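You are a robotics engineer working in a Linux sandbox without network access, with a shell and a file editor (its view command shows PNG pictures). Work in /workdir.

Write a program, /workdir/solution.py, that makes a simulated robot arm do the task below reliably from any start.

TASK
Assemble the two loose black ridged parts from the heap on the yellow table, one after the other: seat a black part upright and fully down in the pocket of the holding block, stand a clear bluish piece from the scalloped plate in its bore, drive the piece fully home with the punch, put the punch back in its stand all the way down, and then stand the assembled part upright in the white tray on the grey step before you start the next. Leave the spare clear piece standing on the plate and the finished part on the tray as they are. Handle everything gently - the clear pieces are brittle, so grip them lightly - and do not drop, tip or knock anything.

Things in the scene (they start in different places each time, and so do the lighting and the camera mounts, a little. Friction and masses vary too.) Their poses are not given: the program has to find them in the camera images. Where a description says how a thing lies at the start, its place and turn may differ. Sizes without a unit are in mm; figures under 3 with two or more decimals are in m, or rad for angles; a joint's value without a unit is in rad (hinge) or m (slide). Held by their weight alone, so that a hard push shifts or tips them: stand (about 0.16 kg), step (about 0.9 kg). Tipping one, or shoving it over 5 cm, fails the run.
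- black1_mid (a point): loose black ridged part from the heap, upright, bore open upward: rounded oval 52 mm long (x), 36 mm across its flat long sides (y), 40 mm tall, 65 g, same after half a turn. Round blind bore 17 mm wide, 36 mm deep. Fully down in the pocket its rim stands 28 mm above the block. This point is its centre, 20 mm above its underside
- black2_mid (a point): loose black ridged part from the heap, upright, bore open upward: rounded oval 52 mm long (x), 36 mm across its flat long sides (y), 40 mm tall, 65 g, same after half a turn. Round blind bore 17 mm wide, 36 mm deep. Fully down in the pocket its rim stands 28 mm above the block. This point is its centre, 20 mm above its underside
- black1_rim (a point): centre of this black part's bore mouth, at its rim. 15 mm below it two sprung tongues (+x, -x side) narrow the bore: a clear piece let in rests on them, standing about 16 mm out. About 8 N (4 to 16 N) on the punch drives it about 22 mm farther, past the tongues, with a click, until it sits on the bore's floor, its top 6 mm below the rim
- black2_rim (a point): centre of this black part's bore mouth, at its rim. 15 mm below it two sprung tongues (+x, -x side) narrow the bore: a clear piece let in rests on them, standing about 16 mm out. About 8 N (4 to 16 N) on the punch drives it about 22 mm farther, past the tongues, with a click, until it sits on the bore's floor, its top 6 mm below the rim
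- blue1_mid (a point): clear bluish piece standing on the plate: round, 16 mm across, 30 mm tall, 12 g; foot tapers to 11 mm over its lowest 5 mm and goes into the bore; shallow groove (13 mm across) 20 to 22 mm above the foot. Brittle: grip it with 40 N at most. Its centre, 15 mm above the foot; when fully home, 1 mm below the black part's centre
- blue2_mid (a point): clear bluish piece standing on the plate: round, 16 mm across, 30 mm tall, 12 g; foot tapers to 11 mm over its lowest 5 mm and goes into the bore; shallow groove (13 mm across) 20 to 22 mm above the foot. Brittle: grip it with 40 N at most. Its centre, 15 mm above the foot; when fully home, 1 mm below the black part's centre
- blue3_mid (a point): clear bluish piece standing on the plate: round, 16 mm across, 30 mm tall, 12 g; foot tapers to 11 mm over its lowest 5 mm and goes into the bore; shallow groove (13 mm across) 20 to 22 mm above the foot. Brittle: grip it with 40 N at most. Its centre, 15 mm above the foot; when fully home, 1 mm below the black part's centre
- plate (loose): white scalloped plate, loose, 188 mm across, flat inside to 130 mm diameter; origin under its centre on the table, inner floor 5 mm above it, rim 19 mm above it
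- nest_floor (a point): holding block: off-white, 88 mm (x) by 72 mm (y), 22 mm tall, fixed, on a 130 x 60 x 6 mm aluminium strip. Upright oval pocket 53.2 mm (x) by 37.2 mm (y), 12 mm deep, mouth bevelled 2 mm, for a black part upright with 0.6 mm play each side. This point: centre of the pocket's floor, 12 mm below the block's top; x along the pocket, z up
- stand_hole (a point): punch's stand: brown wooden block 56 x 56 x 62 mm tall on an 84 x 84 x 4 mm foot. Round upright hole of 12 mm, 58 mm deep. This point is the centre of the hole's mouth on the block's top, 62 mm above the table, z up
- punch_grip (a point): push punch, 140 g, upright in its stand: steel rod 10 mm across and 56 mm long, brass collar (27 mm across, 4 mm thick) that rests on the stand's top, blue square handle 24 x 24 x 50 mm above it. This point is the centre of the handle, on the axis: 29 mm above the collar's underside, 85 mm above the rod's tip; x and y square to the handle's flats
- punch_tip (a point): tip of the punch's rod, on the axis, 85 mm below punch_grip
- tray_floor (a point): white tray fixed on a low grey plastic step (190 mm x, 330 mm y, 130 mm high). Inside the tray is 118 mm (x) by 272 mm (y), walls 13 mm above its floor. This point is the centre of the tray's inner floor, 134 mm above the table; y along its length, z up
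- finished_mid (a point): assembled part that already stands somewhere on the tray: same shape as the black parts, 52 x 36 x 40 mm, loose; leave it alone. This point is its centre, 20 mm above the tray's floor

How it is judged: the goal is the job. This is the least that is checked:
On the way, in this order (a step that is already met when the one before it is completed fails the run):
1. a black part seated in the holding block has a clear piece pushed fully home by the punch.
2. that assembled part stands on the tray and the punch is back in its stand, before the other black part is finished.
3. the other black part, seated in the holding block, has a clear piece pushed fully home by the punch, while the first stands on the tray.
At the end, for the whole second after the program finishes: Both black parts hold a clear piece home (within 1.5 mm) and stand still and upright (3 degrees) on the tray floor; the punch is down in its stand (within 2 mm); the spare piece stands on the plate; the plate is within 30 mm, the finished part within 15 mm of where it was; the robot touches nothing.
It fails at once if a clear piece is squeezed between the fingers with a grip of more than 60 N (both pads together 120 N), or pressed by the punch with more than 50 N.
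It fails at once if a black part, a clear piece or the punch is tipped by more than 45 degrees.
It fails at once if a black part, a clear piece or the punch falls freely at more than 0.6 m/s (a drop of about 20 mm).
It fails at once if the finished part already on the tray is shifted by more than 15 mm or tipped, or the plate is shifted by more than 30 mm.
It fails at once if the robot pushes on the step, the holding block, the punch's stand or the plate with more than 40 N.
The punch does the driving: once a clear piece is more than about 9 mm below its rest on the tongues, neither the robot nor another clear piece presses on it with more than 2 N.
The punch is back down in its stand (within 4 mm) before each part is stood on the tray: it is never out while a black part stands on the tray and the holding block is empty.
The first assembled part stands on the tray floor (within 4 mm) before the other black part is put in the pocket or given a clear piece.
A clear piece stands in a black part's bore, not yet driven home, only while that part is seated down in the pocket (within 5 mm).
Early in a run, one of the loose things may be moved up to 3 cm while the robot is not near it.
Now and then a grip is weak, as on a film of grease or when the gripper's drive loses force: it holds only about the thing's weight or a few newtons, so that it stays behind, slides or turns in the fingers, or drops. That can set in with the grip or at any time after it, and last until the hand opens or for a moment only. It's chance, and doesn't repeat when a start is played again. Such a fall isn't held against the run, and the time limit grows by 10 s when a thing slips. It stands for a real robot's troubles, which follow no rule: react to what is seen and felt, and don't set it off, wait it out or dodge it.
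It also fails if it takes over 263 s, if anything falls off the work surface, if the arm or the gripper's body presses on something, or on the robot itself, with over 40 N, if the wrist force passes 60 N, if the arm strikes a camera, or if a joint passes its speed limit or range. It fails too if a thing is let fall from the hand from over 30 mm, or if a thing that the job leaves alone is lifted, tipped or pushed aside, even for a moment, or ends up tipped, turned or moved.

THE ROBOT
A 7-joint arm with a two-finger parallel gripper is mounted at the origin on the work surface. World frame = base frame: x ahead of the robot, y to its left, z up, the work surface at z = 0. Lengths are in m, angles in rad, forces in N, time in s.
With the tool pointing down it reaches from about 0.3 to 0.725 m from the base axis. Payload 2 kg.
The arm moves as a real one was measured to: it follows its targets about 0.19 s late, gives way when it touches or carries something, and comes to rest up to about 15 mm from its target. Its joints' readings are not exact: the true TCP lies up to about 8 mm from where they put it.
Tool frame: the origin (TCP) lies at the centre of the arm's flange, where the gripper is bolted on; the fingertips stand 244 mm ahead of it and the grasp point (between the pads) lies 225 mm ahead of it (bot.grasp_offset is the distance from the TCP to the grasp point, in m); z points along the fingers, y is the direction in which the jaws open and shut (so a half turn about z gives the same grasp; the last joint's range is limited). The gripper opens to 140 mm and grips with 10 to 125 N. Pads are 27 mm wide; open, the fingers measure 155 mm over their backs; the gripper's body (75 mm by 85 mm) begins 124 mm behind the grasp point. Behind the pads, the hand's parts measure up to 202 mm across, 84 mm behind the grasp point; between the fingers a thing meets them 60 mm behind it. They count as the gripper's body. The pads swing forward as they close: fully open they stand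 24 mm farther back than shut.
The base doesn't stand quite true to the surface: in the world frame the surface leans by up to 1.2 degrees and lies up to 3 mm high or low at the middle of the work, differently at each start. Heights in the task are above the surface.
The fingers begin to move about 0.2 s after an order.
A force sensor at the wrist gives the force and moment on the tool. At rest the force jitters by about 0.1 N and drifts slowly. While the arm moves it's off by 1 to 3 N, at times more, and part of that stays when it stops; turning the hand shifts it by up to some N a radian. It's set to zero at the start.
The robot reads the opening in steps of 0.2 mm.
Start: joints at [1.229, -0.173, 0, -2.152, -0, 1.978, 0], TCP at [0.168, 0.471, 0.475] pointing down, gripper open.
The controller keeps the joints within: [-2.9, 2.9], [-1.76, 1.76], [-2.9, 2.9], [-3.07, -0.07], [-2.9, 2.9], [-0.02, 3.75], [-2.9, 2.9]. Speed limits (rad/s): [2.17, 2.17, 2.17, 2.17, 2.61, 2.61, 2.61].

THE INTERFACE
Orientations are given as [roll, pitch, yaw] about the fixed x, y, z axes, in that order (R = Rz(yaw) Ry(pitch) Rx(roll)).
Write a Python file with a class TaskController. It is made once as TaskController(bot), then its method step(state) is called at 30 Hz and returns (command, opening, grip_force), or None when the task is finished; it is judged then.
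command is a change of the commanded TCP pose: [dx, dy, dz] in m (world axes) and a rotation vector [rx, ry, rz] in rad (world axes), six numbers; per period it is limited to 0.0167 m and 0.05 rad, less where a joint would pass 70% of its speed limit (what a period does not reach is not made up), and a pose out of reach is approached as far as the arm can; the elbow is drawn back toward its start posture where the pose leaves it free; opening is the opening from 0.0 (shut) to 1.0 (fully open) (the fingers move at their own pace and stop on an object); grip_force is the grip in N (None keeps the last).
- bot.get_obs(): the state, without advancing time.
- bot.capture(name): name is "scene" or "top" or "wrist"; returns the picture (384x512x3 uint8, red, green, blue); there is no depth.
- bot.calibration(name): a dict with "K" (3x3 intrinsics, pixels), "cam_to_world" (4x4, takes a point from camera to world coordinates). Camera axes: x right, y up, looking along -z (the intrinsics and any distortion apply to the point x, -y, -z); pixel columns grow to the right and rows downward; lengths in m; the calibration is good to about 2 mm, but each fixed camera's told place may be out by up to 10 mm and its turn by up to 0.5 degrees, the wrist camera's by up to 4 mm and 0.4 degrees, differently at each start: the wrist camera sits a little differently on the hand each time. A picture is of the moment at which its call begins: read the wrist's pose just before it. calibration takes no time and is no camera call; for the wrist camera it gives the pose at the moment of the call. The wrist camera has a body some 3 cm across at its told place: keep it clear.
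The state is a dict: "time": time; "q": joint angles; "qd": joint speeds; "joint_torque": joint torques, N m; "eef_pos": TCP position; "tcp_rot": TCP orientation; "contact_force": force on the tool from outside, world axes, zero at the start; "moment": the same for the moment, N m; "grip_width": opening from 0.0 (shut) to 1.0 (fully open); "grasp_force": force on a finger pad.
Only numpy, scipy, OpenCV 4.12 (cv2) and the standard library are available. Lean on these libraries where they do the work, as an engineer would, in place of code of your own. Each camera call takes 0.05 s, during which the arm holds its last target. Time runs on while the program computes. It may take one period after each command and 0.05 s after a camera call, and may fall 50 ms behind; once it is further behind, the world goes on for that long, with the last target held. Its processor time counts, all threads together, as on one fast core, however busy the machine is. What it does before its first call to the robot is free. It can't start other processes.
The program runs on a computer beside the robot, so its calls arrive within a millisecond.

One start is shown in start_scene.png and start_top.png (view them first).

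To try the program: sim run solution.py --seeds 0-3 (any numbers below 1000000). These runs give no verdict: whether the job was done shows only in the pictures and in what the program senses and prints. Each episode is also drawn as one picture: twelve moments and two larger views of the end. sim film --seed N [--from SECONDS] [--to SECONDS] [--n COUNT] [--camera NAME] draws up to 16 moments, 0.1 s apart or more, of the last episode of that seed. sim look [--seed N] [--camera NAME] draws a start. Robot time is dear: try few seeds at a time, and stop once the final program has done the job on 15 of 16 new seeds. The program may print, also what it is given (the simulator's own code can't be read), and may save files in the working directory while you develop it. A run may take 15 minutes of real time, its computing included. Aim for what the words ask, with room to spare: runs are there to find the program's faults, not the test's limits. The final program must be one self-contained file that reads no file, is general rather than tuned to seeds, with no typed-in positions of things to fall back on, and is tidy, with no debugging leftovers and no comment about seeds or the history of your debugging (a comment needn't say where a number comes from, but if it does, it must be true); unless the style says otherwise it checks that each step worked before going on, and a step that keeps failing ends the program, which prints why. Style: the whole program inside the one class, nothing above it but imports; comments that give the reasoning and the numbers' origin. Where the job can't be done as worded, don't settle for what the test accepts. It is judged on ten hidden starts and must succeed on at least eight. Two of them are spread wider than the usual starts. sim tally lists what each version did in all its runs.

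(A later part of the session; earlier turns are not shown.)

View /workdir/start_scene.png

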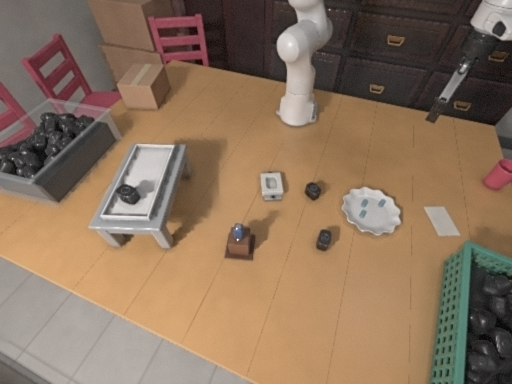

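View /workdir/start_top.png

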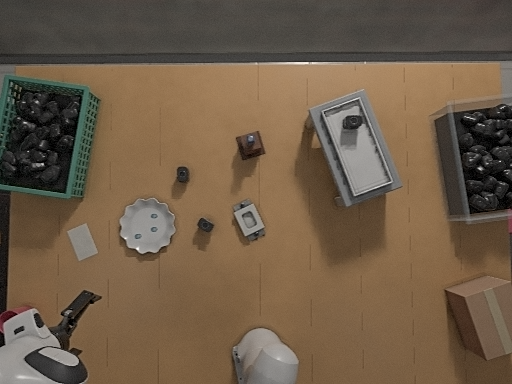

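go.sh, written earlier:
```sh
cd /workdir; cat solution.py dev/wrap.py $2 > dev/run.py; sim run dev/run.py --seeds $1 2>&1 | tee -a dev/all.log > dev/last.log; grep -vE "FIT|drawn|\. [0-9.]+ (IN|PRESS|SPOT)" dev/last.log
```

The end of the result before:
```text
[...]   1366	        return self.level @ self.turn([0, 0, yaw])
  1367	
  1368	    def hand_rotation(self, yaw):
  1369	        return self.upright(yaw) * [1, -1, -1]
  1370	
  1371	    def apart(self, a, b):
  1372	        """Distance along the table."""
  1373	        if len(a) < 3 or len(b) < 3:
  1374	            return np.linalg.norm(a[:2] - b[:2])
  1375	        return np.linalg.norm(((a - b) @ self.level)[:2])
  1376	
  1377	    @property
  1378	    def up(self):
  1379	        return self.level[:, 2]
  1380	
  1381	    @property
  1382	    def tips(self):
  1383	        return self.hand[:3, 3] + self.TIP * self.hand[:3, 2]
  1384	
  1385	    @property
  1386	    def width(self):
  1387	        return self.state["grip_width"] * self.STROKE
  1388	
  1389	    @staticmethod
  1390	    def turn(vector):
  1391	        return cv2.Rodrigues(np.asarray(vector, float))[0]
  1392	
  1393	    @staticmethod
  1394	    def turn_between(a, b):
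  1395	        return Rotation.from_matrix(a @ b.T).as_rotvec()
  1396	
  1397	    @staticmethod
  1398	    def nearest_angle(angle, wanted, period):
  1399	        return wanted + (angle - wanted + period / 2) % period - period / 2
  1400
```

```bash
cd /workdir && cp solution.py dev/v4_solution.py && bash dev/go.sh 22,110,114; grep -E "TAKE|SPOT| IN |PRESS|^seed|id " dev/last.log
```

```text
seed 22: ran (167.14 s, 0.41 s of it while the program computed)
  peaks (forces smoothed over 0.04 s; joint_speed as a share of its limit): {'wrist_N': 13.03, 'joint_speed': 0.47}
  printed:
    id 5621
    [  90.8 s] the black part slips: 10 N, slid -1 mm
    [  92.3 s] the black part did not come up with the fingers; looking again
    [ 120.2 s] the clear piece slips: 8 N, slid 0 mm
    [ 152.2 s] the black part slips: 27 N, slid 0 mm
    [ 153.3 s] the black part did not come up with the fingers; looking again
    [ 165.6 s] both parts are assembled and stand on the tray
seed 110: ran (166.93 s, 0.45 s of it while the program computed)
  peaks (forces smoothed over 0.04 s; joint_speed as a share of its limit): {'wrist_N': 13.71, 'joint_speed': 0.42}
  printed:
    id 8ee9
    [ 165.4 s] both parts are assembled and stand on the tray
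seed 114: ran (167.86 s, 0.34 s of it while the program computed)
  peaks (forces smoothed over 0.04 s; joint_speed as a share of its limit): {'wrist_N': 14.19, 'joint_speed': 0.51}
  printed:
    id 56ed
    [ 166.4 s] both parts are assembled and stand on the tray
3 run
seed 22: ran (167.14 s, 0.41 s of it while the program computed)
      . 13.7 TAKE black part w 36 depth 23 yaw 0.68 room 12
    id 5621
      . 21.7 IN black part [  0.6  -0.1 -11.8] slid -0.2
      . 29.2 TAKE clear piece w 16 depth 13 yaw 0.73 room -52
      . 37.2 IN clear piece [  0.   -0.1 -14.3] slid -2.4
      . 42.4 TAKE punch w 24 depth 47 yaw 0.70 room 12
      . 51.9 PRESS [ 0.4 -0.4 -6.2] F 12.9
      . 59.3 IN punch [  1.3   0.2 -56.1] slid 0.0
      . 71.4 TAKE black part w 36 depth 23 yaw 0.15 room 12
      . 74.9 SPOT [92. -0.] others [[-89.0, -3.0]]
      . 87.7 TAKE black part w 36 depth 23 yaw 1.37 room 12
    [  90.8 s] the black part slips: 10 N, slid -1 mm
    [  92.3 s] the black part did not come up with the fingers; looking again
      . 98.1 TAKE black part w 36 depth 23 yaw 1.38 room 12
      . 106.8 IN black part [  0.2  -0.2 -11.6] slid -1.0
      . 113.9 TAKE clear piece w 16 depth 13 yaw 0.73 room -62
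    [ 120.2 s] the clear piece slips: 8 N, slid 0 mm
      . 122.5 IN clear piece [  0.1  -0.2 -13.8] slid -2.6
      . 127.7 TAKE punch w 24 depth 47 yaw 0.69 room 12
      . 138.1 PRESS [ 0.  -0.  -6.7] F 11.2
      . 145.6 IN punch [  1.    0.1 -56. ] slid -0.2
      . 149.5 TAKE black part w 36 depth 23 yaw 0.15 room 12
    [ 152.2 s] the black part slips: 27 N, slid 0 mm
    [ 153.3 s] the black part did not come up with the fingers; looking again
      . 155.0 TAKE black part w 36 depth 23 yaw 0.15 room 12
      . 158.5 SPOT [ 8. -0.] others [[-89.0, -3.0], [92.0, -1.0]]
seed 110: ran (166.93 s, 0.45 s of it while the program computed)
    id 8ee9
      . 24.2 TAKE black part w 52 depth 23 yaw 1.52 room 12
      . 33.2 IN black part [ -0.1   0.1 -10. ] slid -0.4
      . 40.5 TAKE clear piece w 16 depth 13 yaw 0.75 room 12
      . 48.6 IN clear piece [  0.4  -0.1 -14.3] slid -1.0
      . 54.2 TAKE punch w 24 depth 47 yaw 0.32 room 12
      . 64.9 PRESS [ 0.1  0.1 -6.1] F 12.9
      . 72.8 IN punch [  2.5   0.9 -56. ] slid 0.0
      . 81.1 TAKE black part w 52 depth 23 yaw 1.57 room 12
      . 84.6 SPOT [-60.   0.] others [[87.0, -5.0]]
      . 99.3 TAKE black part w 52 depth 23 yaw 2.32 room 12
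      . 109.0 IN black part [ -0.1   0.2 -11.8] slid -0.6
      . 116.1 TAKE clear piece w 16 depth 13 yaw 0.50 room -58
      . 124.3 IN clear piece [  0.4   0.  -14.2] slid -0.8
      . 130.1 TAKE punch w 24 depth 47 yaw 0.32 room 12
      . 140.8 PRESS [ 0.1  0.1 -5.9] F 12.0
      . 148.7 IN punch [  2.5   0.7 -56. ] slid 0.0
      . 154.3 TAKE black part w 52 depth 23 yaw 1.57 room 12
      . 157.7 SPOT [ 8. -0.] others [[87.0, -5.0], [-59.0, -1.0]]
seed 114: ran (167.86 s, 0.34 s of it while the program computed)
      . 18.8 TAKE black part w 52 depth 23 yaw -0.85 room 12
    id 56ed
      . 31.6 IN black part [  0.2  -0.2 -10.4] slid 1.4
      . 39.2 TAKE clear piece w 16 depth 13 yaw 0.85 room -70
      . 48.9 IN clear piece [  0.   -0.1 -10.1] slid -4.2
      . 55.1 TAKE punch w 24 depth 47 yaw 0.21 room 12
      . 65.5 PRESS [-0.  -0.5 -5.7] F 12.8
      . 72.7 IN punch [  1.7  -0.4 -56. ] slid 0.0
      . 81.0 TAKE black part w 52 depth 23 yaw 1.77 room 12
      . 84.6 SPOT [-16.   0.] others [[61.0, 13.0]]
      . 99.4 TAKE black part w 52 depth 23 yaw 1.62 room 12
      . 107.8 IN black part [  0.2  -0.3 -11.4] slid -0.4
      . 115.2 TAKE clear piece w 16 depth 13 yaw 0.85 room -77
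      . 124.5 IN clear piece [ 0.1 -0.1 -9.6] slid -4.2
      . 130.6 TAKE punch w 24 depth 47 yaw 0.21 room 12
      . 141.4 PRESS [ 0.2 -0.5 -6.3] F 11.2
      . 148.8 IN punch [  1.6  -0.3 -56. ] slid 0.0
      . 154.8 TAKE black part w 52 depth 23 yaw 1.76 room 12
      . 158.3 SPOT [-84.   0.] others [[61.0, 13.0], [-15.0, -1.0]]
seed 22 drawn, picture: /workdir/pics/film_79_22.png
seed 110 drawn, picture: /workdir/pics/film_79_110.png
seed 114 drawn, picture: /workdir/pics/film_79_114.png
```

View /workdir/pics/film_79_114.png

View /workdir/pics/film_79_110.png

```bash
cd /workdir && cat dev/pl.py dev/sh.py dev/off.py; sim tally | tail -2
```

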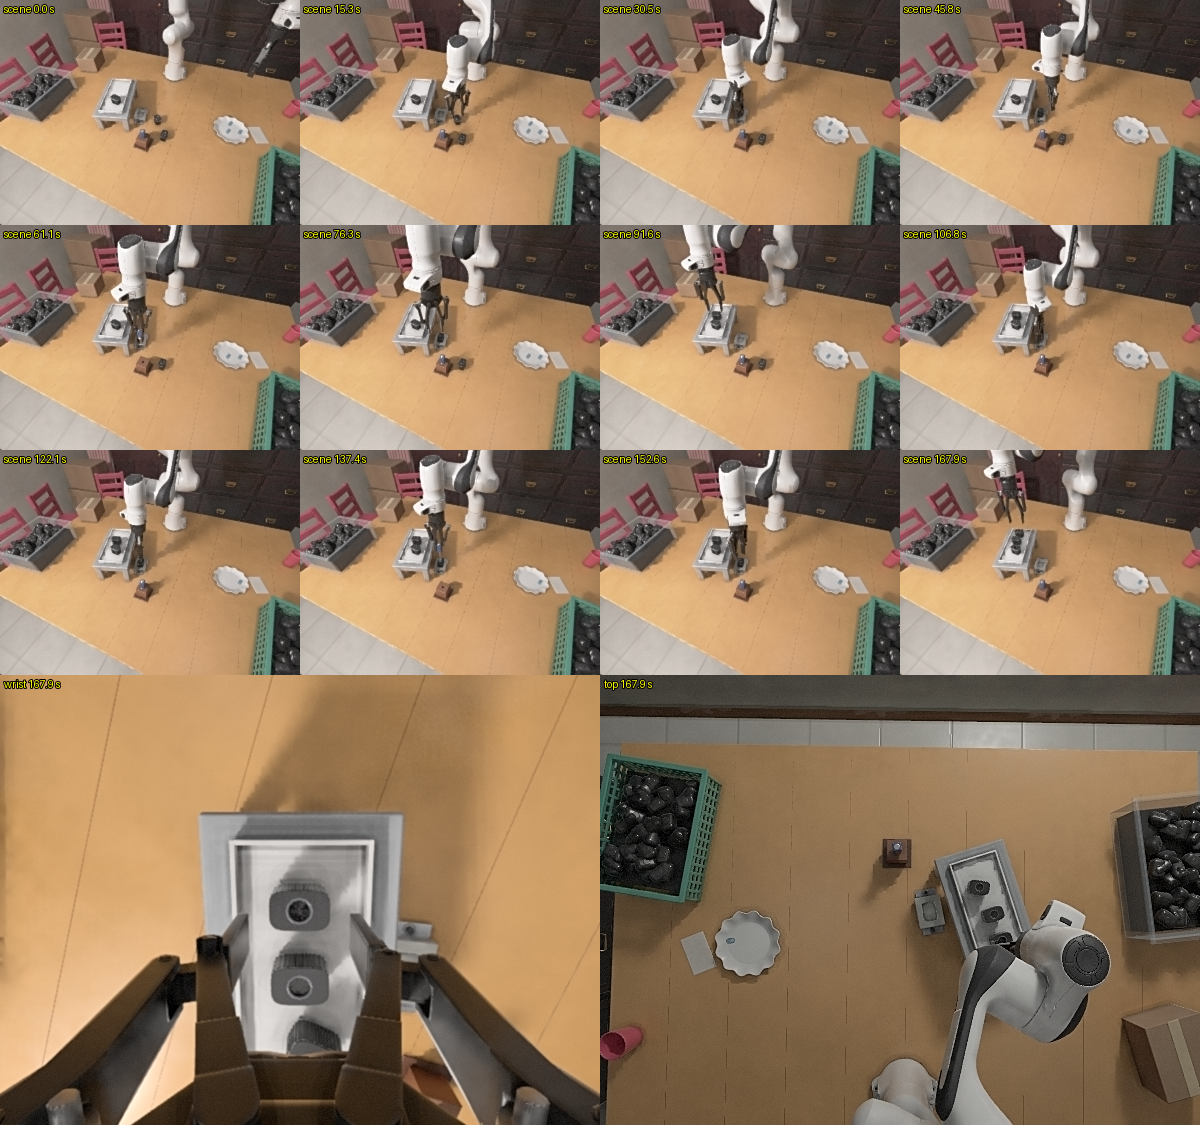

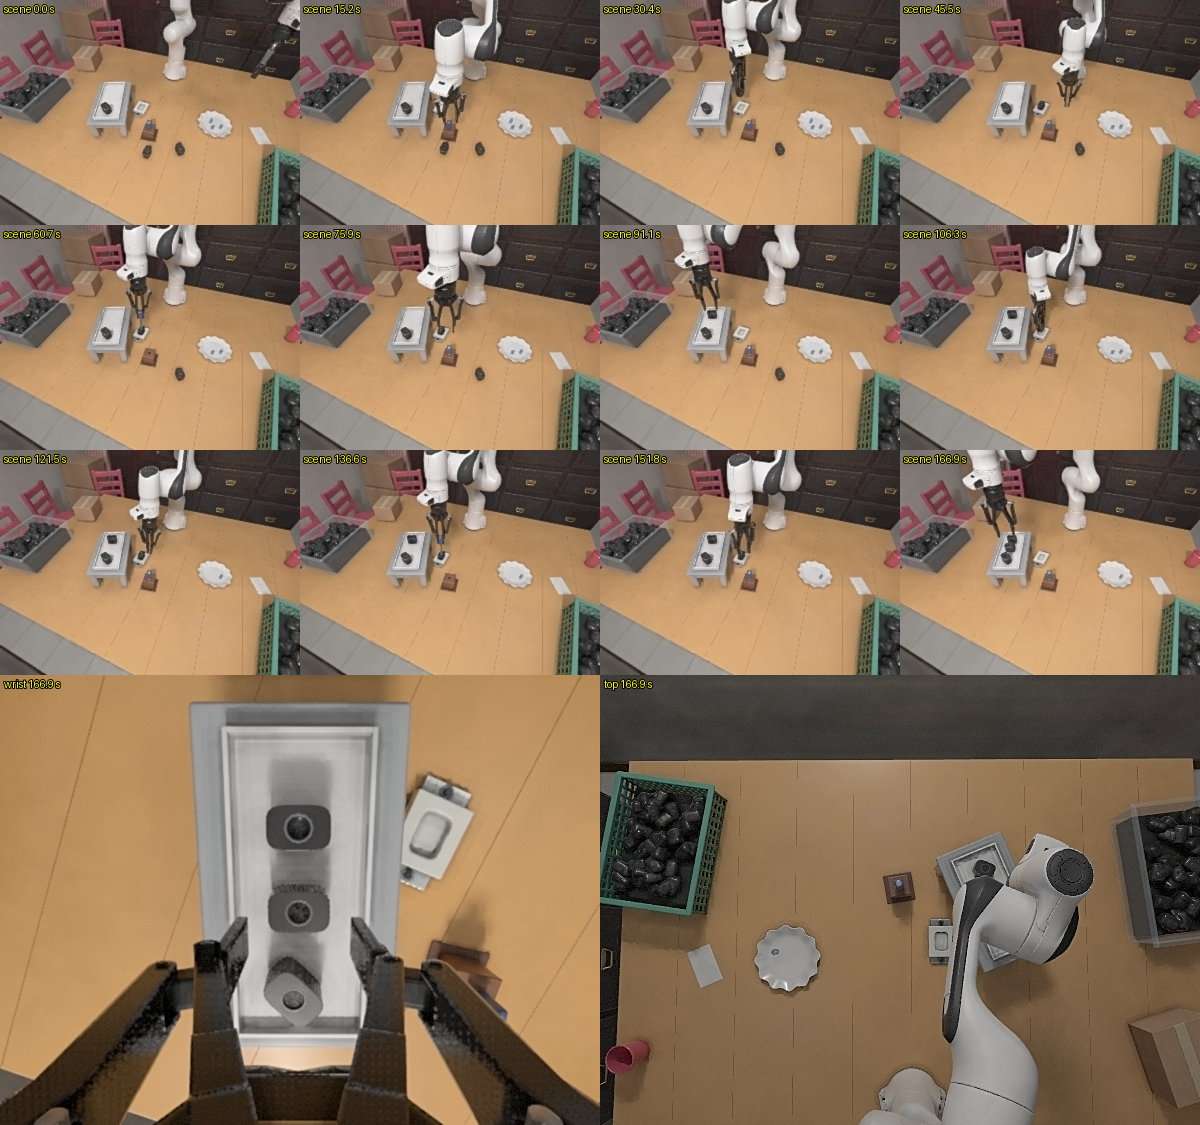

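```text
import sys,pickle;sys.path.insert(0,'/workdir/dev')
from kin import *
log,shots,said=pickle.load(open(f'/workdir/data/r_{sys.argv[1]}.pkl','rb'))
a,b=float(sys.argv[2]),float(sys.argv[3]);L=[l for l in log if a<=l[0]['time']<=b];t=np.array([l[0]['time'] for l in L])
G=np.array([l[1] for l in L]);T=np.array([l[2] for l in L]);F=np.array([l[0]['contact_force']-l[3] for l in L]);Gd=G[np.maximum(np.arange(len(G))-4,0)]
plot([('z',t,[G[:,2]*1e3,T[:,2]*1e3]),('exy',t,np.clip((T-Gd)[:,:2].T*1e3,-5,5)),('Fz',t,[F[:,2]]),('Fxy',t,F[:,:2].T),('slid',t,[[l[7]*1e3 for l in L]]),('w',t,[[l[0]['grip_width']*140 for l in L]]),('gf',t,[[l[0]['grasp_force'] for l in L]])],sys.argv[4] if len(sys.argv)>4 else '/workdir/pics/a.png',H=150)
p=None
for l in L:
    if l[5]!=p: print('%.1f %s'%(l[0]['time'],l[5].replace('/follow','').replace('/wait','')),end='; ')
    p=l[5]
import sys,pickle;sys.path.insert(0,'/workdir/dev')
from off import *
log,shots,said=load(sys.argv[1])
a,b=float(sys.argv[2]),float(sys.argv[3]);full=len(sys.argv)>4;ims=[]
for s in shots:
    if a<=s[1]['time']<=b and s[0]!='top':
        if (not full and 'from_above' in s[0]) or (full and 'glance' in s[0]): continue
        im=s[3][...,::-1].copy() if full else cv2.resize(s[3][165:285,210:310,::-1],None,fx=3,fy=3,interpolation=cv2.INTER_CUBIC)
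        cv2.putText(im,'%.1f %s'%(s[1]['time'],'/'.join(s[0].split('/')[-2:])),(2,12),0,.4,(0,255,0));ims.append(im)
sheet(ims,'/workdir/pics/b.png',3 if full else 6)
import pickle,glob,sys,time
sys.path.insert(0,'/workdir');sys.path.insert(0,'/workdir/dev')
import numpy as np,cv2
from solution import TaskController as TC
from types import SimpleNamespace as NS
np.set_printoptions(precision=2,suppress=True,linewidth=170)
class Bot:
    def load(s,sh): s.sh=sh
    def get_obs(s): return s.sh[1]
    def calibration(s,n): return s.sh[2]
    def capture(s,n): return s.sh[3]
def calibrated(osh):
    b=Bot();c=TC(b);c.state=osh[0][1];it=iter(osh);orig=c.snap
    def snap(n='wrist'): b.load(next(it));return orig(n)
    c.snap=snap
    c.state=dict(c.state)
    for _ in c.calibrate_wrist(): c.state['time']+=1/30
    del c.snap
    return c,b
def overlay(c,v,outline,th,k=4,h=40):
    R=c.upright(th.yaw);u0=c.project(v.K,v.pose,th.point).astype(int).clip(h,[511-h,383-h]);im=v.image.astype(np.uint8).copy();im[v.free==0,1]//=2
    o=cv2.resize(im[u0[1]-h:u0[1]+h,u0[0]-h:u0[0]+h,::-1],None,fx=k,fy=k,interpolation=cv2.INTER_CUBIC)
    for ch,kind,P,n in outline((v.pose[:3,3]-th.point)@R):
        for p in c.project(v.K,v.pose,th.point+P@R.T): cv2.circle(o,tuple(((p-u0+h+.5)*k).astype(int).tolist()),1,(0,255,0),-1)
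    return o
def sheet(ims,fn,n=5):
    while len(ims)%n: ims=ims+[ims[0]*0]
    cv2.imwrite(fn,np.vstack([np.hstack(ims[i:i+n]) for i in range(0,len(ims),n)]))
if __name__=='__main__':
    for k in range(12):
        d=pickle.load(open(f'data/s0_{k}.pkl','rb'));b=Bot();b.load(('',d['st'],d['top'][1],d['top'][0]));c=TC(b);t=time.time();c.survey()
        ch=c.table_map(c.snap('top'),.154);l=np.abs((ch.points-c.tray.point)@c.upright(c.tray.yaw));fl=(l[...,0]<.136)&(l[...,1]<.06);print(k,[p[:2]*1e3 for p in c.tray_parts],np.percentile(ch.shade[fl],[2,4,6,8,12,20])/np.median(ch.shade[fl]))
    ims=[]
    for f in sorted(glob.glob('data/e[x2]_*')):
        log,shots=pickle.load(open(f,'rb'));S={s[0]:s for s in shots}
        c,b=calibrated([S[k] for k in('open1.00','open0.70','open0.40')]);b.load(S['top']);c.survey()
        def V(t): b.load(S[t]);return c.look()
        def two(nm,ol,th,tag,h=40):
            a,bb=V(tag+'_hi'),V(tag+'_lo');t=time.time();t2=c.fit_thing(ol,[a,bb],th.point,th.yaw,(.01,.01,.01,.1),(5,3,2,1.5));t=time.time()-t
            print(nm,th.point*1e3,round(th.quality,2),'->',t2.point*1e3,round(t2.yaw-th.yaw,3),round(t2.quality,2),'h %.1f'%(c.height(t2.point)*1e3),t2.grow*1e3)
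            ims.extend([overlay(c,a,ol,t2,4*40//h,h),overlay(c,bb,ol,t2,4*40//h,h)]);return t2
        t=two('block',c.block_outline,c.see_block(V('nest_hi')),'nest',80);c.note_height('b',t.point,.022)
        for tag in('black','black2'):
            if tag+'_hi' not in S: continue
            v=V(tag+'_hi');near=min(c.loose_parts,key=lambda p:np.linalg.norm((p-v.pose[:3,3])[:2]))
            t=two('black',c.part_outline,c.see_part(v,near,.055),tag);c.note_height(tag,t.point,.04)
        for p in c.see_pieces(V('plate_hi'),c.on_table(c.plate,.035),.09): t=two('piece',c.piece_outline,p,'plate',20)
        two('punch',c.punch_outline,c.see_punch(V('stand_hi'),c.hole+[0,0,.054],.055),'stand',20)
    sheet(ims[-28:],'pics/a.png',6)

def load(i):
    log,shots,said=pickle.load(open(f'/workdir/data/r_{i}.pkl','rb'));out=[]
    for s in shots:
        if s[3].shape[0]<384:
            im=np.zeros((384,512,3),np.uint8);im[150:310,200:320]=s[3];s=s[:3]+(im,)+s[4:]
        out.append(s)
    return log,out,said
version 10, dev/run.py: 3 runs, on seeds 22,110,114; peak wrist force 14 N, highest fall 1 mm, largest shift of a thing to be left alone 0 mm
The program as it stands hasn't run.
```

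```bash
cd /workdir && timeout 100 python3 dev/pl.py 56ed 41 50; timeout 100 python3 dev/sh.py 56ed 44.5 51; echo; timeout 100 python3 dev/pl.py 8ee9 64 76 pics/c.png; grep -E "hole|punch q" dev/last.log
```

View /workdir/pics/a.png

View /workdir/pics/b.png

View /workdir/pics/c.png

```text
41.0 attempt/load_piece/take/take/settle; 41.2 attempt/load_piece/take/take/zero_force; 41.4 attempt/load_piece/take/take/grip; 42.0 attempt/load_piece/take/take/lift/slide; 42.4 attempt/load_piece/take/take/lift; 42.5 attempt/load_piece/take/take/lift/slide; 42.6 attempt/load_piece/carry/bring/hover/travel; 47.0 attempt/load_piece/carry/bring/hover/settle; 47.2 attempt/load_piece/carry/bring/hover/settle; 47.3 attempt/load_piece/insert/insert/zero_force; 47.5 attempt/load_piece/insert/insert/slide; 48.9 attempt/load_piece/let_go/relax; 49.1 attempt/load_piece/let_go/release/await_opening; 49.5 attempt/load_piece/let_go/move; 50.0 attempt/load_piece/view_between_fingers/travel; 
64.0 attempt/drive_piece/press/press; 64.9 attempt/drive_piece/withdraw_punch/relax; 65.2 attempt/drive_piece/withdraw_punch/lift/slide; 65.5 attempt/drive_piece/withdraw_punch/lift; 65.6 attempt/drive_piece/withdraw_punch/lift/slide; 66.0 attempt/drive_piece/stow_punch/despite_slip/hover/travel; 67.9 attempt/drive_piece/stow_punch/despite_slip/hover/settle; 68.2 attempt/drive_piece/stow_punch/insert/insert/despite_slip/hover/travel; 69.2 attempt/drive_piece/stow_punch/insert/insert/despite_slip/hover/settle; 69.4 attempt/drive_piece/stow_punch/insert/insert/despite_slip/hover/settle; 69.8 attempt/drive_piece/stow_punch/insert/insert/zero_force; 70.0 attempt/drive_piece/stow_punch/insert/insert/slide; 72.8 attempt/drive_piece/stow_punch/let_go/relax; 73.1 attempt/drive_piece/stow_punch/let_go/release/await_opening; 73.4 attempt/drive_piece/stow_punch/let_go/move; 74.1 attempt/drive_piece/stow_punch/settle; 74.3 attempt/drive_piece/stow_punch/settle; 74.4 attempt/find_tray/view_from_above/travel;       .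 41.0 FIT see_punch punch q 0.92 d [ 0.4 -0.1 -0. ] h 118.0 at [576. 120.]
      . 41.0 FIT see_punch punch q 0.31 d [ 1.3  1.4 -0. ] h 118.0 at [552.  51.]
      . 42.4 FIT close_look punch q 0.89 d [-0.   0.  -0.2] h 117.8 at [576. 120.]
      . 55.0 FIT see_hole hole q 0.97 d [0.  0.1 0. ] h 61.8 at [576. 120.]
      . 60.8 FIT stow_punch punch q 0.84 d [ 0.9 -0.1 -0. ] h 117.8 at [577. 120.]
      . 126.3 FIT see_punch punch q 0.97 d [ 1.  -0.1 -0. ] h 118.0 at [577. 120.]
      . 126.3 FIT see_punch punch q 0.47 d [ 2.9 -0.1 -0. ] h 118.0 at [555.  50.]
      . 127.7 FIT close_look punch q 0.90 d [-0.   0.  -0.7] h 117.3 at [577. 120.]
      . 141.2 FIT see_hole hole q 0.97 d [-0.2  0.   0. ] h 61.4 at [577. 120.]
      . 147.2 FIT stow_punch punch q 0.91 d [ 0.8 -0.3 -0. ] h 117.4 at [578. 120.]
      . 52.8 FIT see_punch punch q 0.94 d [ 0.7  0.1 -0. ] h 118.0 at [585.  34.]
      . 52.8 FIT see_punch punch q 0.50 d [ 0.4 -0.6 -0. ] h 118.0 at [512. -37.]
      . 54.2 FIT close_look punch q 0.94 d [ 0.  0. -1.] h 117.0 at [585.  34.]
      . 68.2 FIT see_hole hole q 1.00 d [ 0.2 -0.8  0. ] h 61.3 at [586.  34.]
      . 74.4 FIT stow_punch punch q 0.94 d [ 0.6  0.1 -0. ] h 117.3 at [585.  34.]
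      . 128.7 FIT see_punch punch q 0.94 d [ 0.7  0.1 -0. ] h 118.0 at [586.  34.]
      . 128.7 FIT see_punch punch q 0.44 d [-1.2 -1.5 -0. ] h 118.0 at [598.  51.]
      . 130.1 FIT close_look punch q 0.91 d [ 0.  -0.  -0.4] h 117.6 at [586.  34.]
      . 144.3 FIT see_hole hole q 1.00 d [-0.4 -0.   0. ] h 61.5 at [587.  34.]
      . 150.3 FIT stow_punch punch q 0.89 d [ 0.5 -0.1 -0. ] h 117.5 at [586.  34.]
      . 53.7 FIT see_punch punch q 0.97 d [-0.1  0.2 -0. ] h 118.0 at [657.  32.]
      . 53.7 FIT see_punch punch q 0.77 d [0.3 2.4 0. ] h 118.0 at [619. 101.]
      . 55.1 FIT close_look punch q 0.96 d [-0.  -0.1  1.4] h 119.4 at [657.  32.]
      . 68.7 FIT see_hole hole q 1.00 d [ 0. -0.  0.] h 62.3 at [658.  32.]
      . 74.3 FIT stow_punch punch q 0.95 d [ 0.4 -0.2 -0. ] h 118.3 at [658.  32.]
      . 129.4 FIT see_punch punch q 0.95 d [-0.5 -0.  -0. ] h 118.0 at [658.  32.]
      . 130.6 FIT close_look punch q 0.96 d [ 0.  -0.1 -0.5] h 117.5 at [658.  32.]
      . 144.8 FIT see_hole hole q 1.00 d [0.2 0.  0. ] h 61.8 at [659.  32.]
      . 150.4 FIT stow_punch punch q 0.94 d [ 0.6  0.1 -0. ] h 117.8 at [659.  32.]
```

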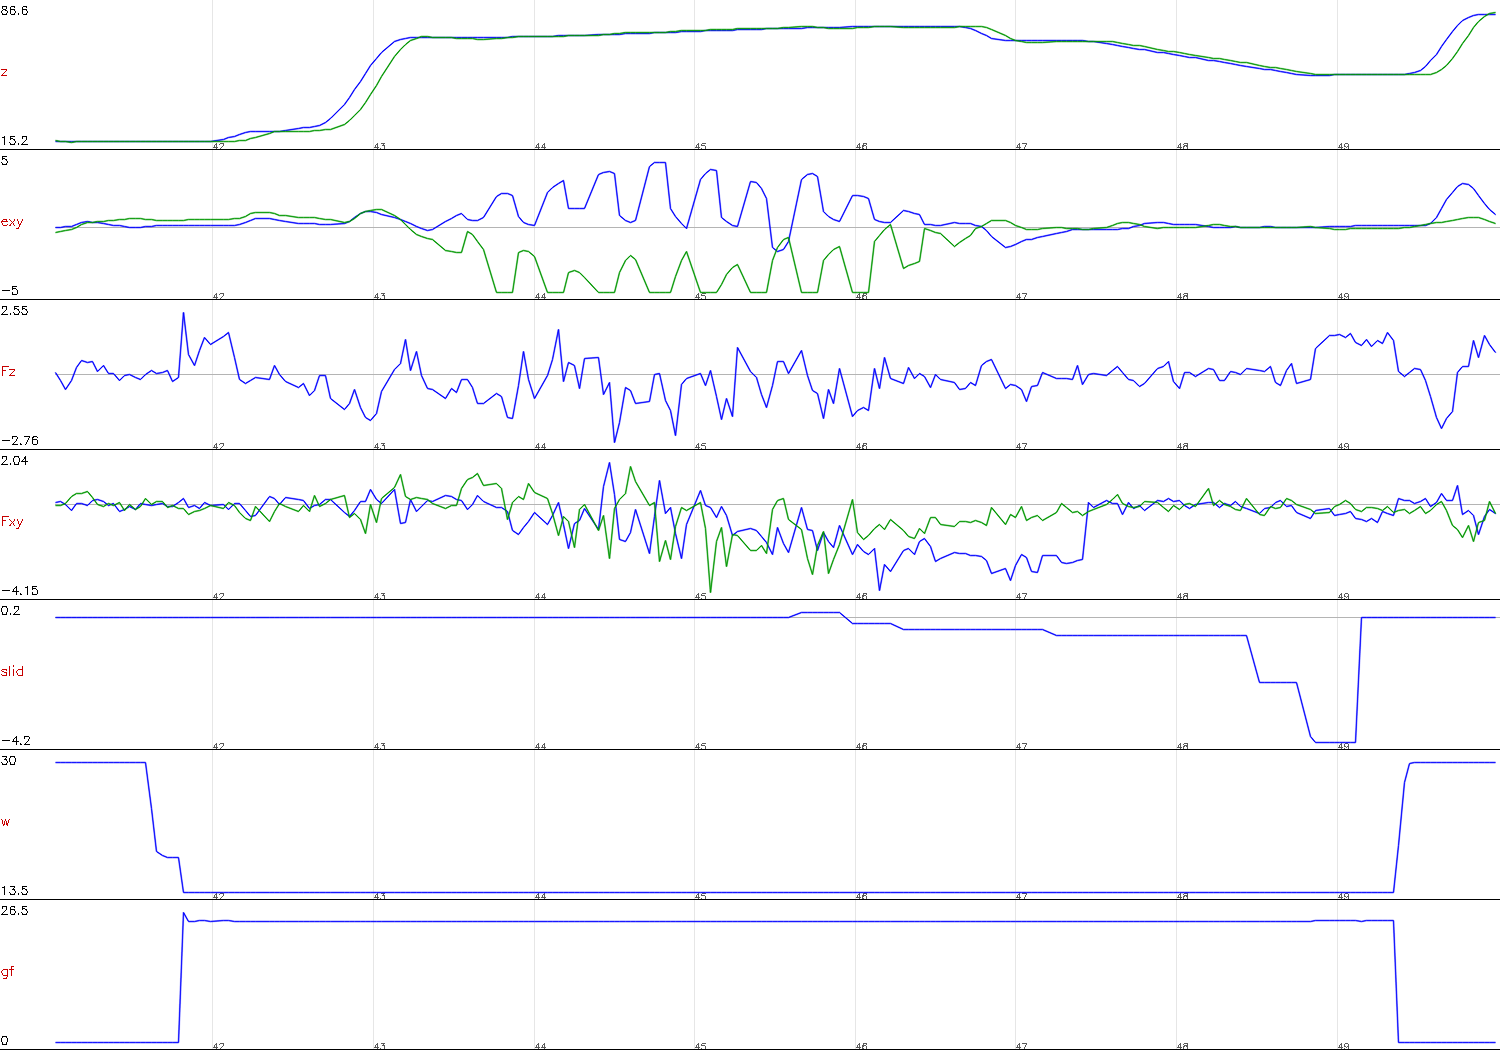

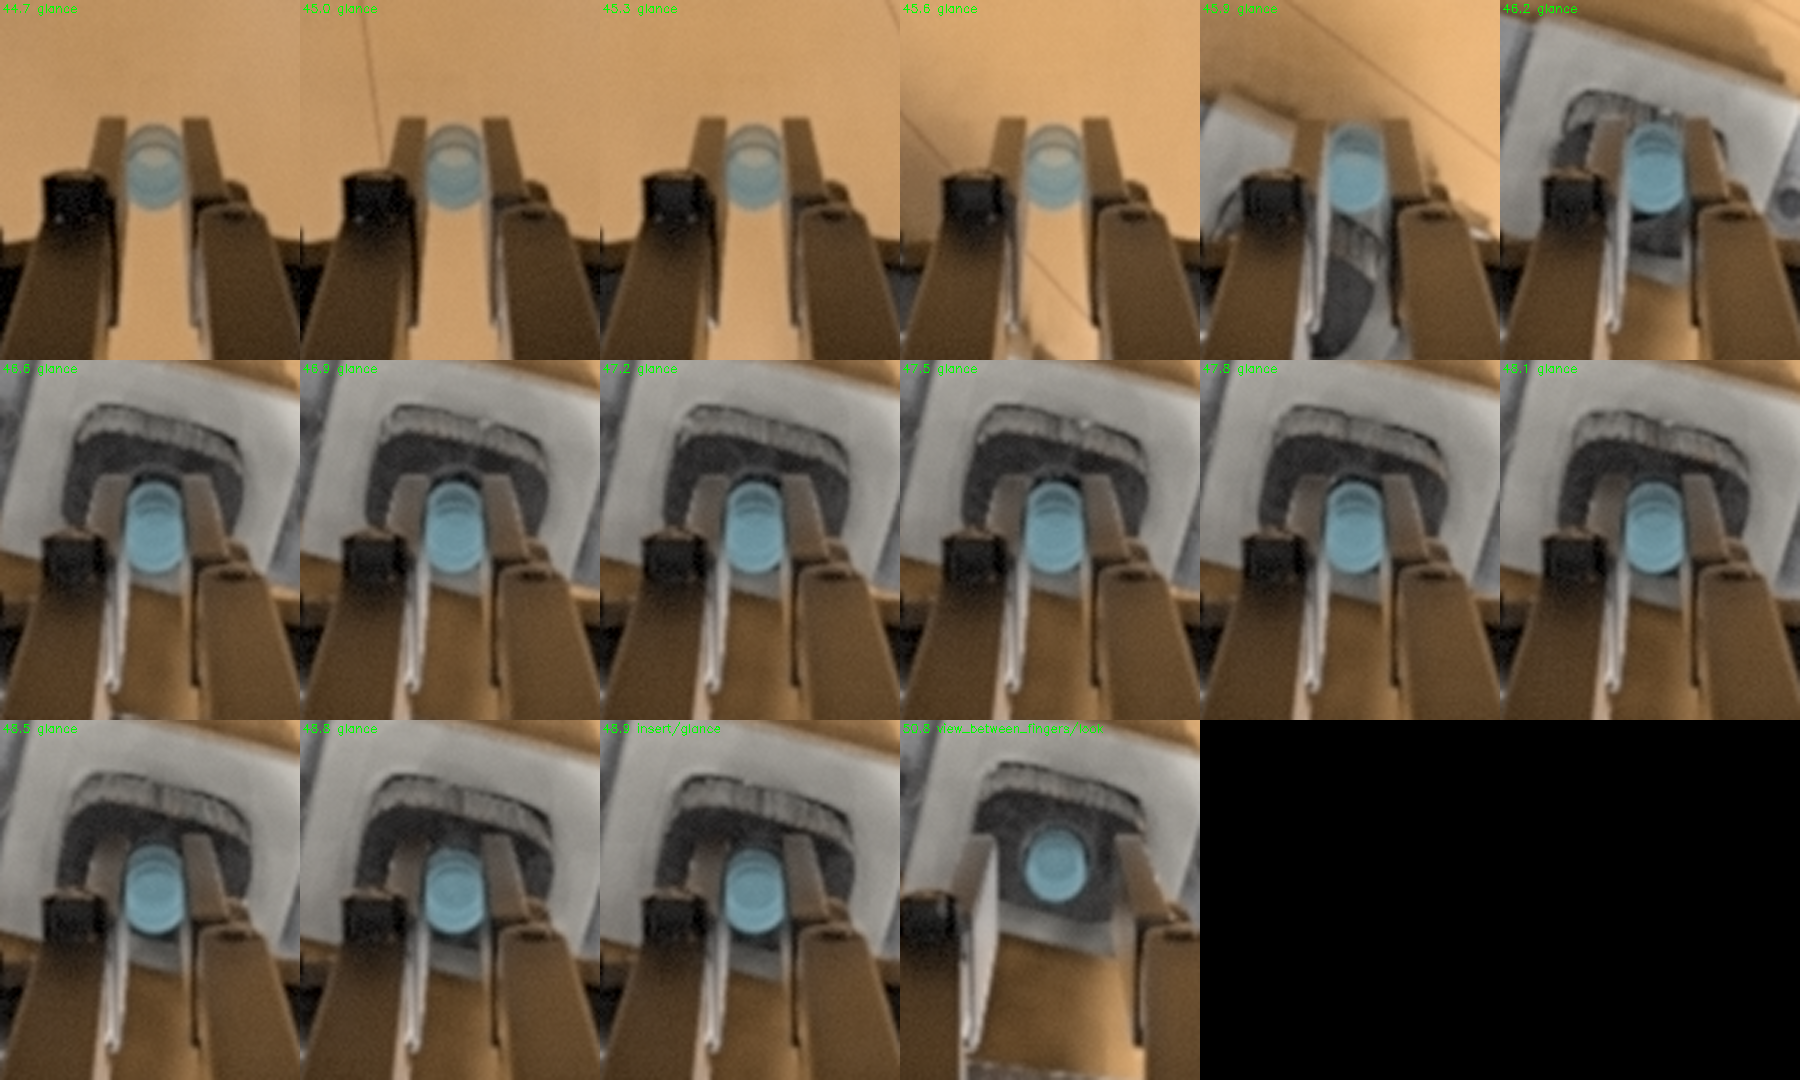

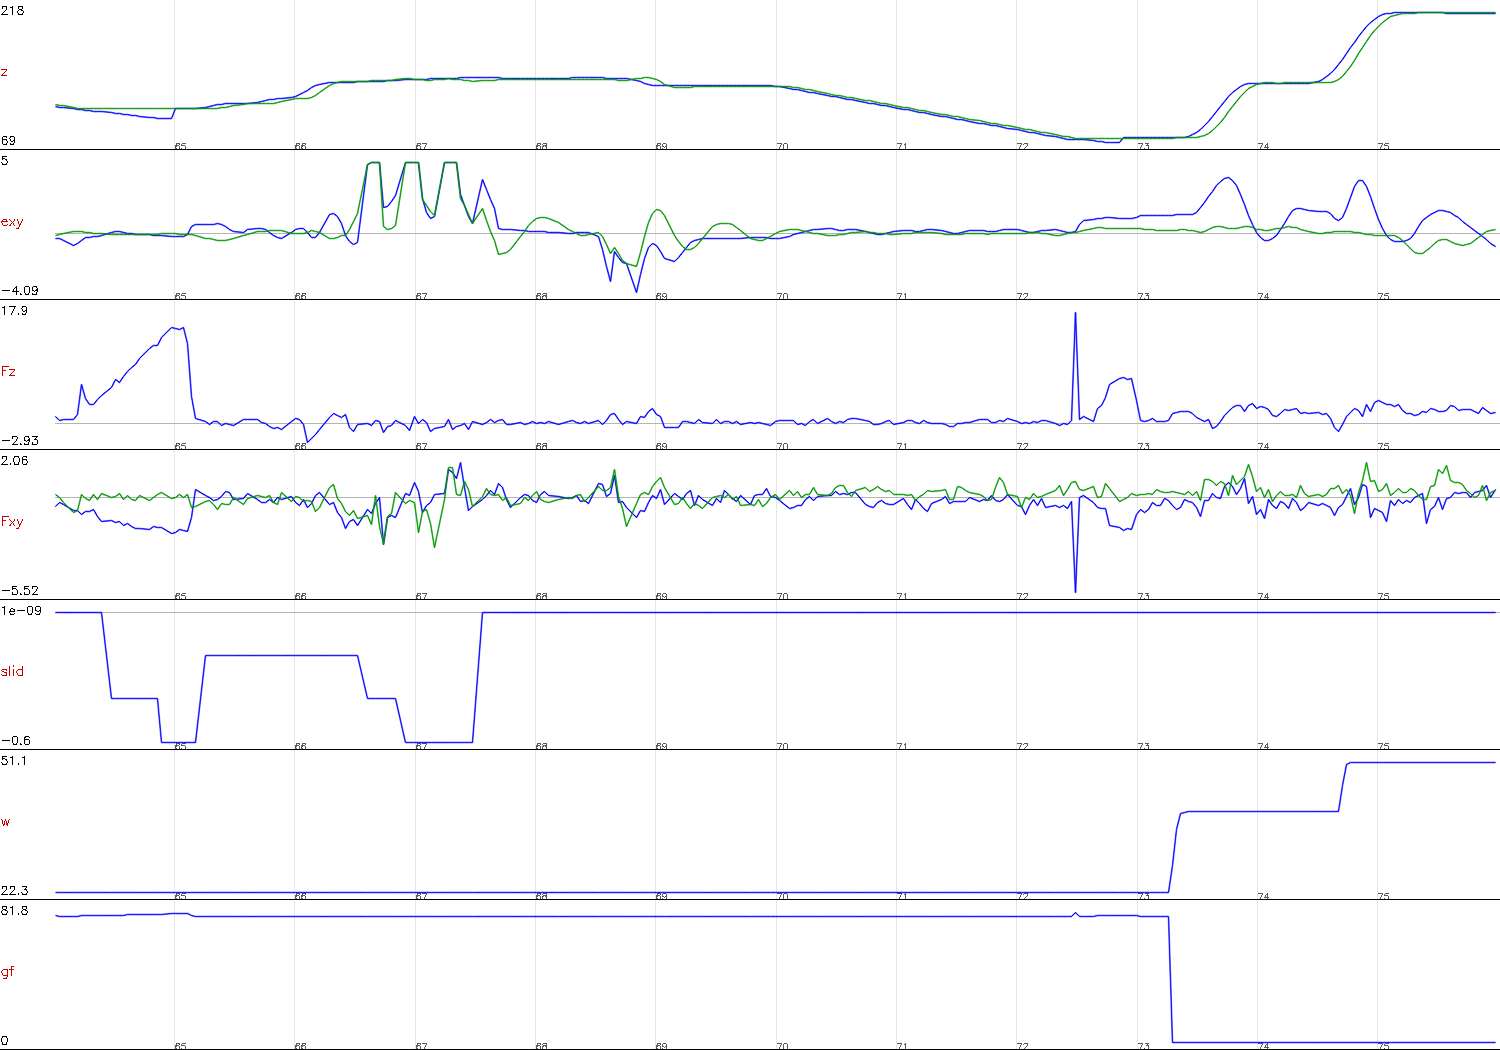

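```bash
cd /workdir && bash dev/go.sh 131; grep -E "FIT" dev/last.log; ls data/r_*
```

```text
seed 131: ran (19.94 s, 0.19 s of it while the program computed)
  peaks (forces smoothed over 0.04 s; joint_speed as a share of its limit): {'wrist_N': 2.15, 'joint_speed': 0.39}
  printed:
    [  18.6 s] stopping: there is no room for the hand around the black part
    id 4258
1 run
      . 6.5 FIT find_tray tray q 0.96 d [ 6.9 -1.1 -0. ] h 134.0 at [ 555. -267.]
      . 6.5 FIT see_parts part q 1.00 d [-0.8  0.1  1.1] h 175.1 at [ 625. -245.]
      . 12.6 FIT see_block block q 1.00 d [ 0.6 -0.   2.6] h 22.6 at [ 509. -138.]
      . 14.2 FIT close_look block q 0.96 d [-0.   0.  -0.8] h 21.8 at [ 509. -138.]
      . 16.9 FIT see_parts part q 0.90 d [-0.4  0.6  1.6] h 41.6 at [544.  66.]
      . 18.6 FIT close_look part q 0.91 d [ 0.   0.1 -0.4] h 41.2 at [544.  66.]
data/r_0aa4.pkl
data/r_0b5c.pkl
data/r_0bfa.pkl
data/r_21d4.pkl
data/r_2c2f.pkl
data/r_2e8b.pkl
data/r_312a.pkl
data/r_4258.pkl
data/r_4682.pkl
data/r_4cb0.pkl
data/r_5434.pkl
data/r_5621.pkl
data/r_56ed.pkl
data/r_7916.pkl
data/r_8ee9.pkl
data/r_9572.pkl
data/r_9932.pkl
data/r_9f57.pkl
data/r_adb4.pkl
data/r_b902.pkl
```

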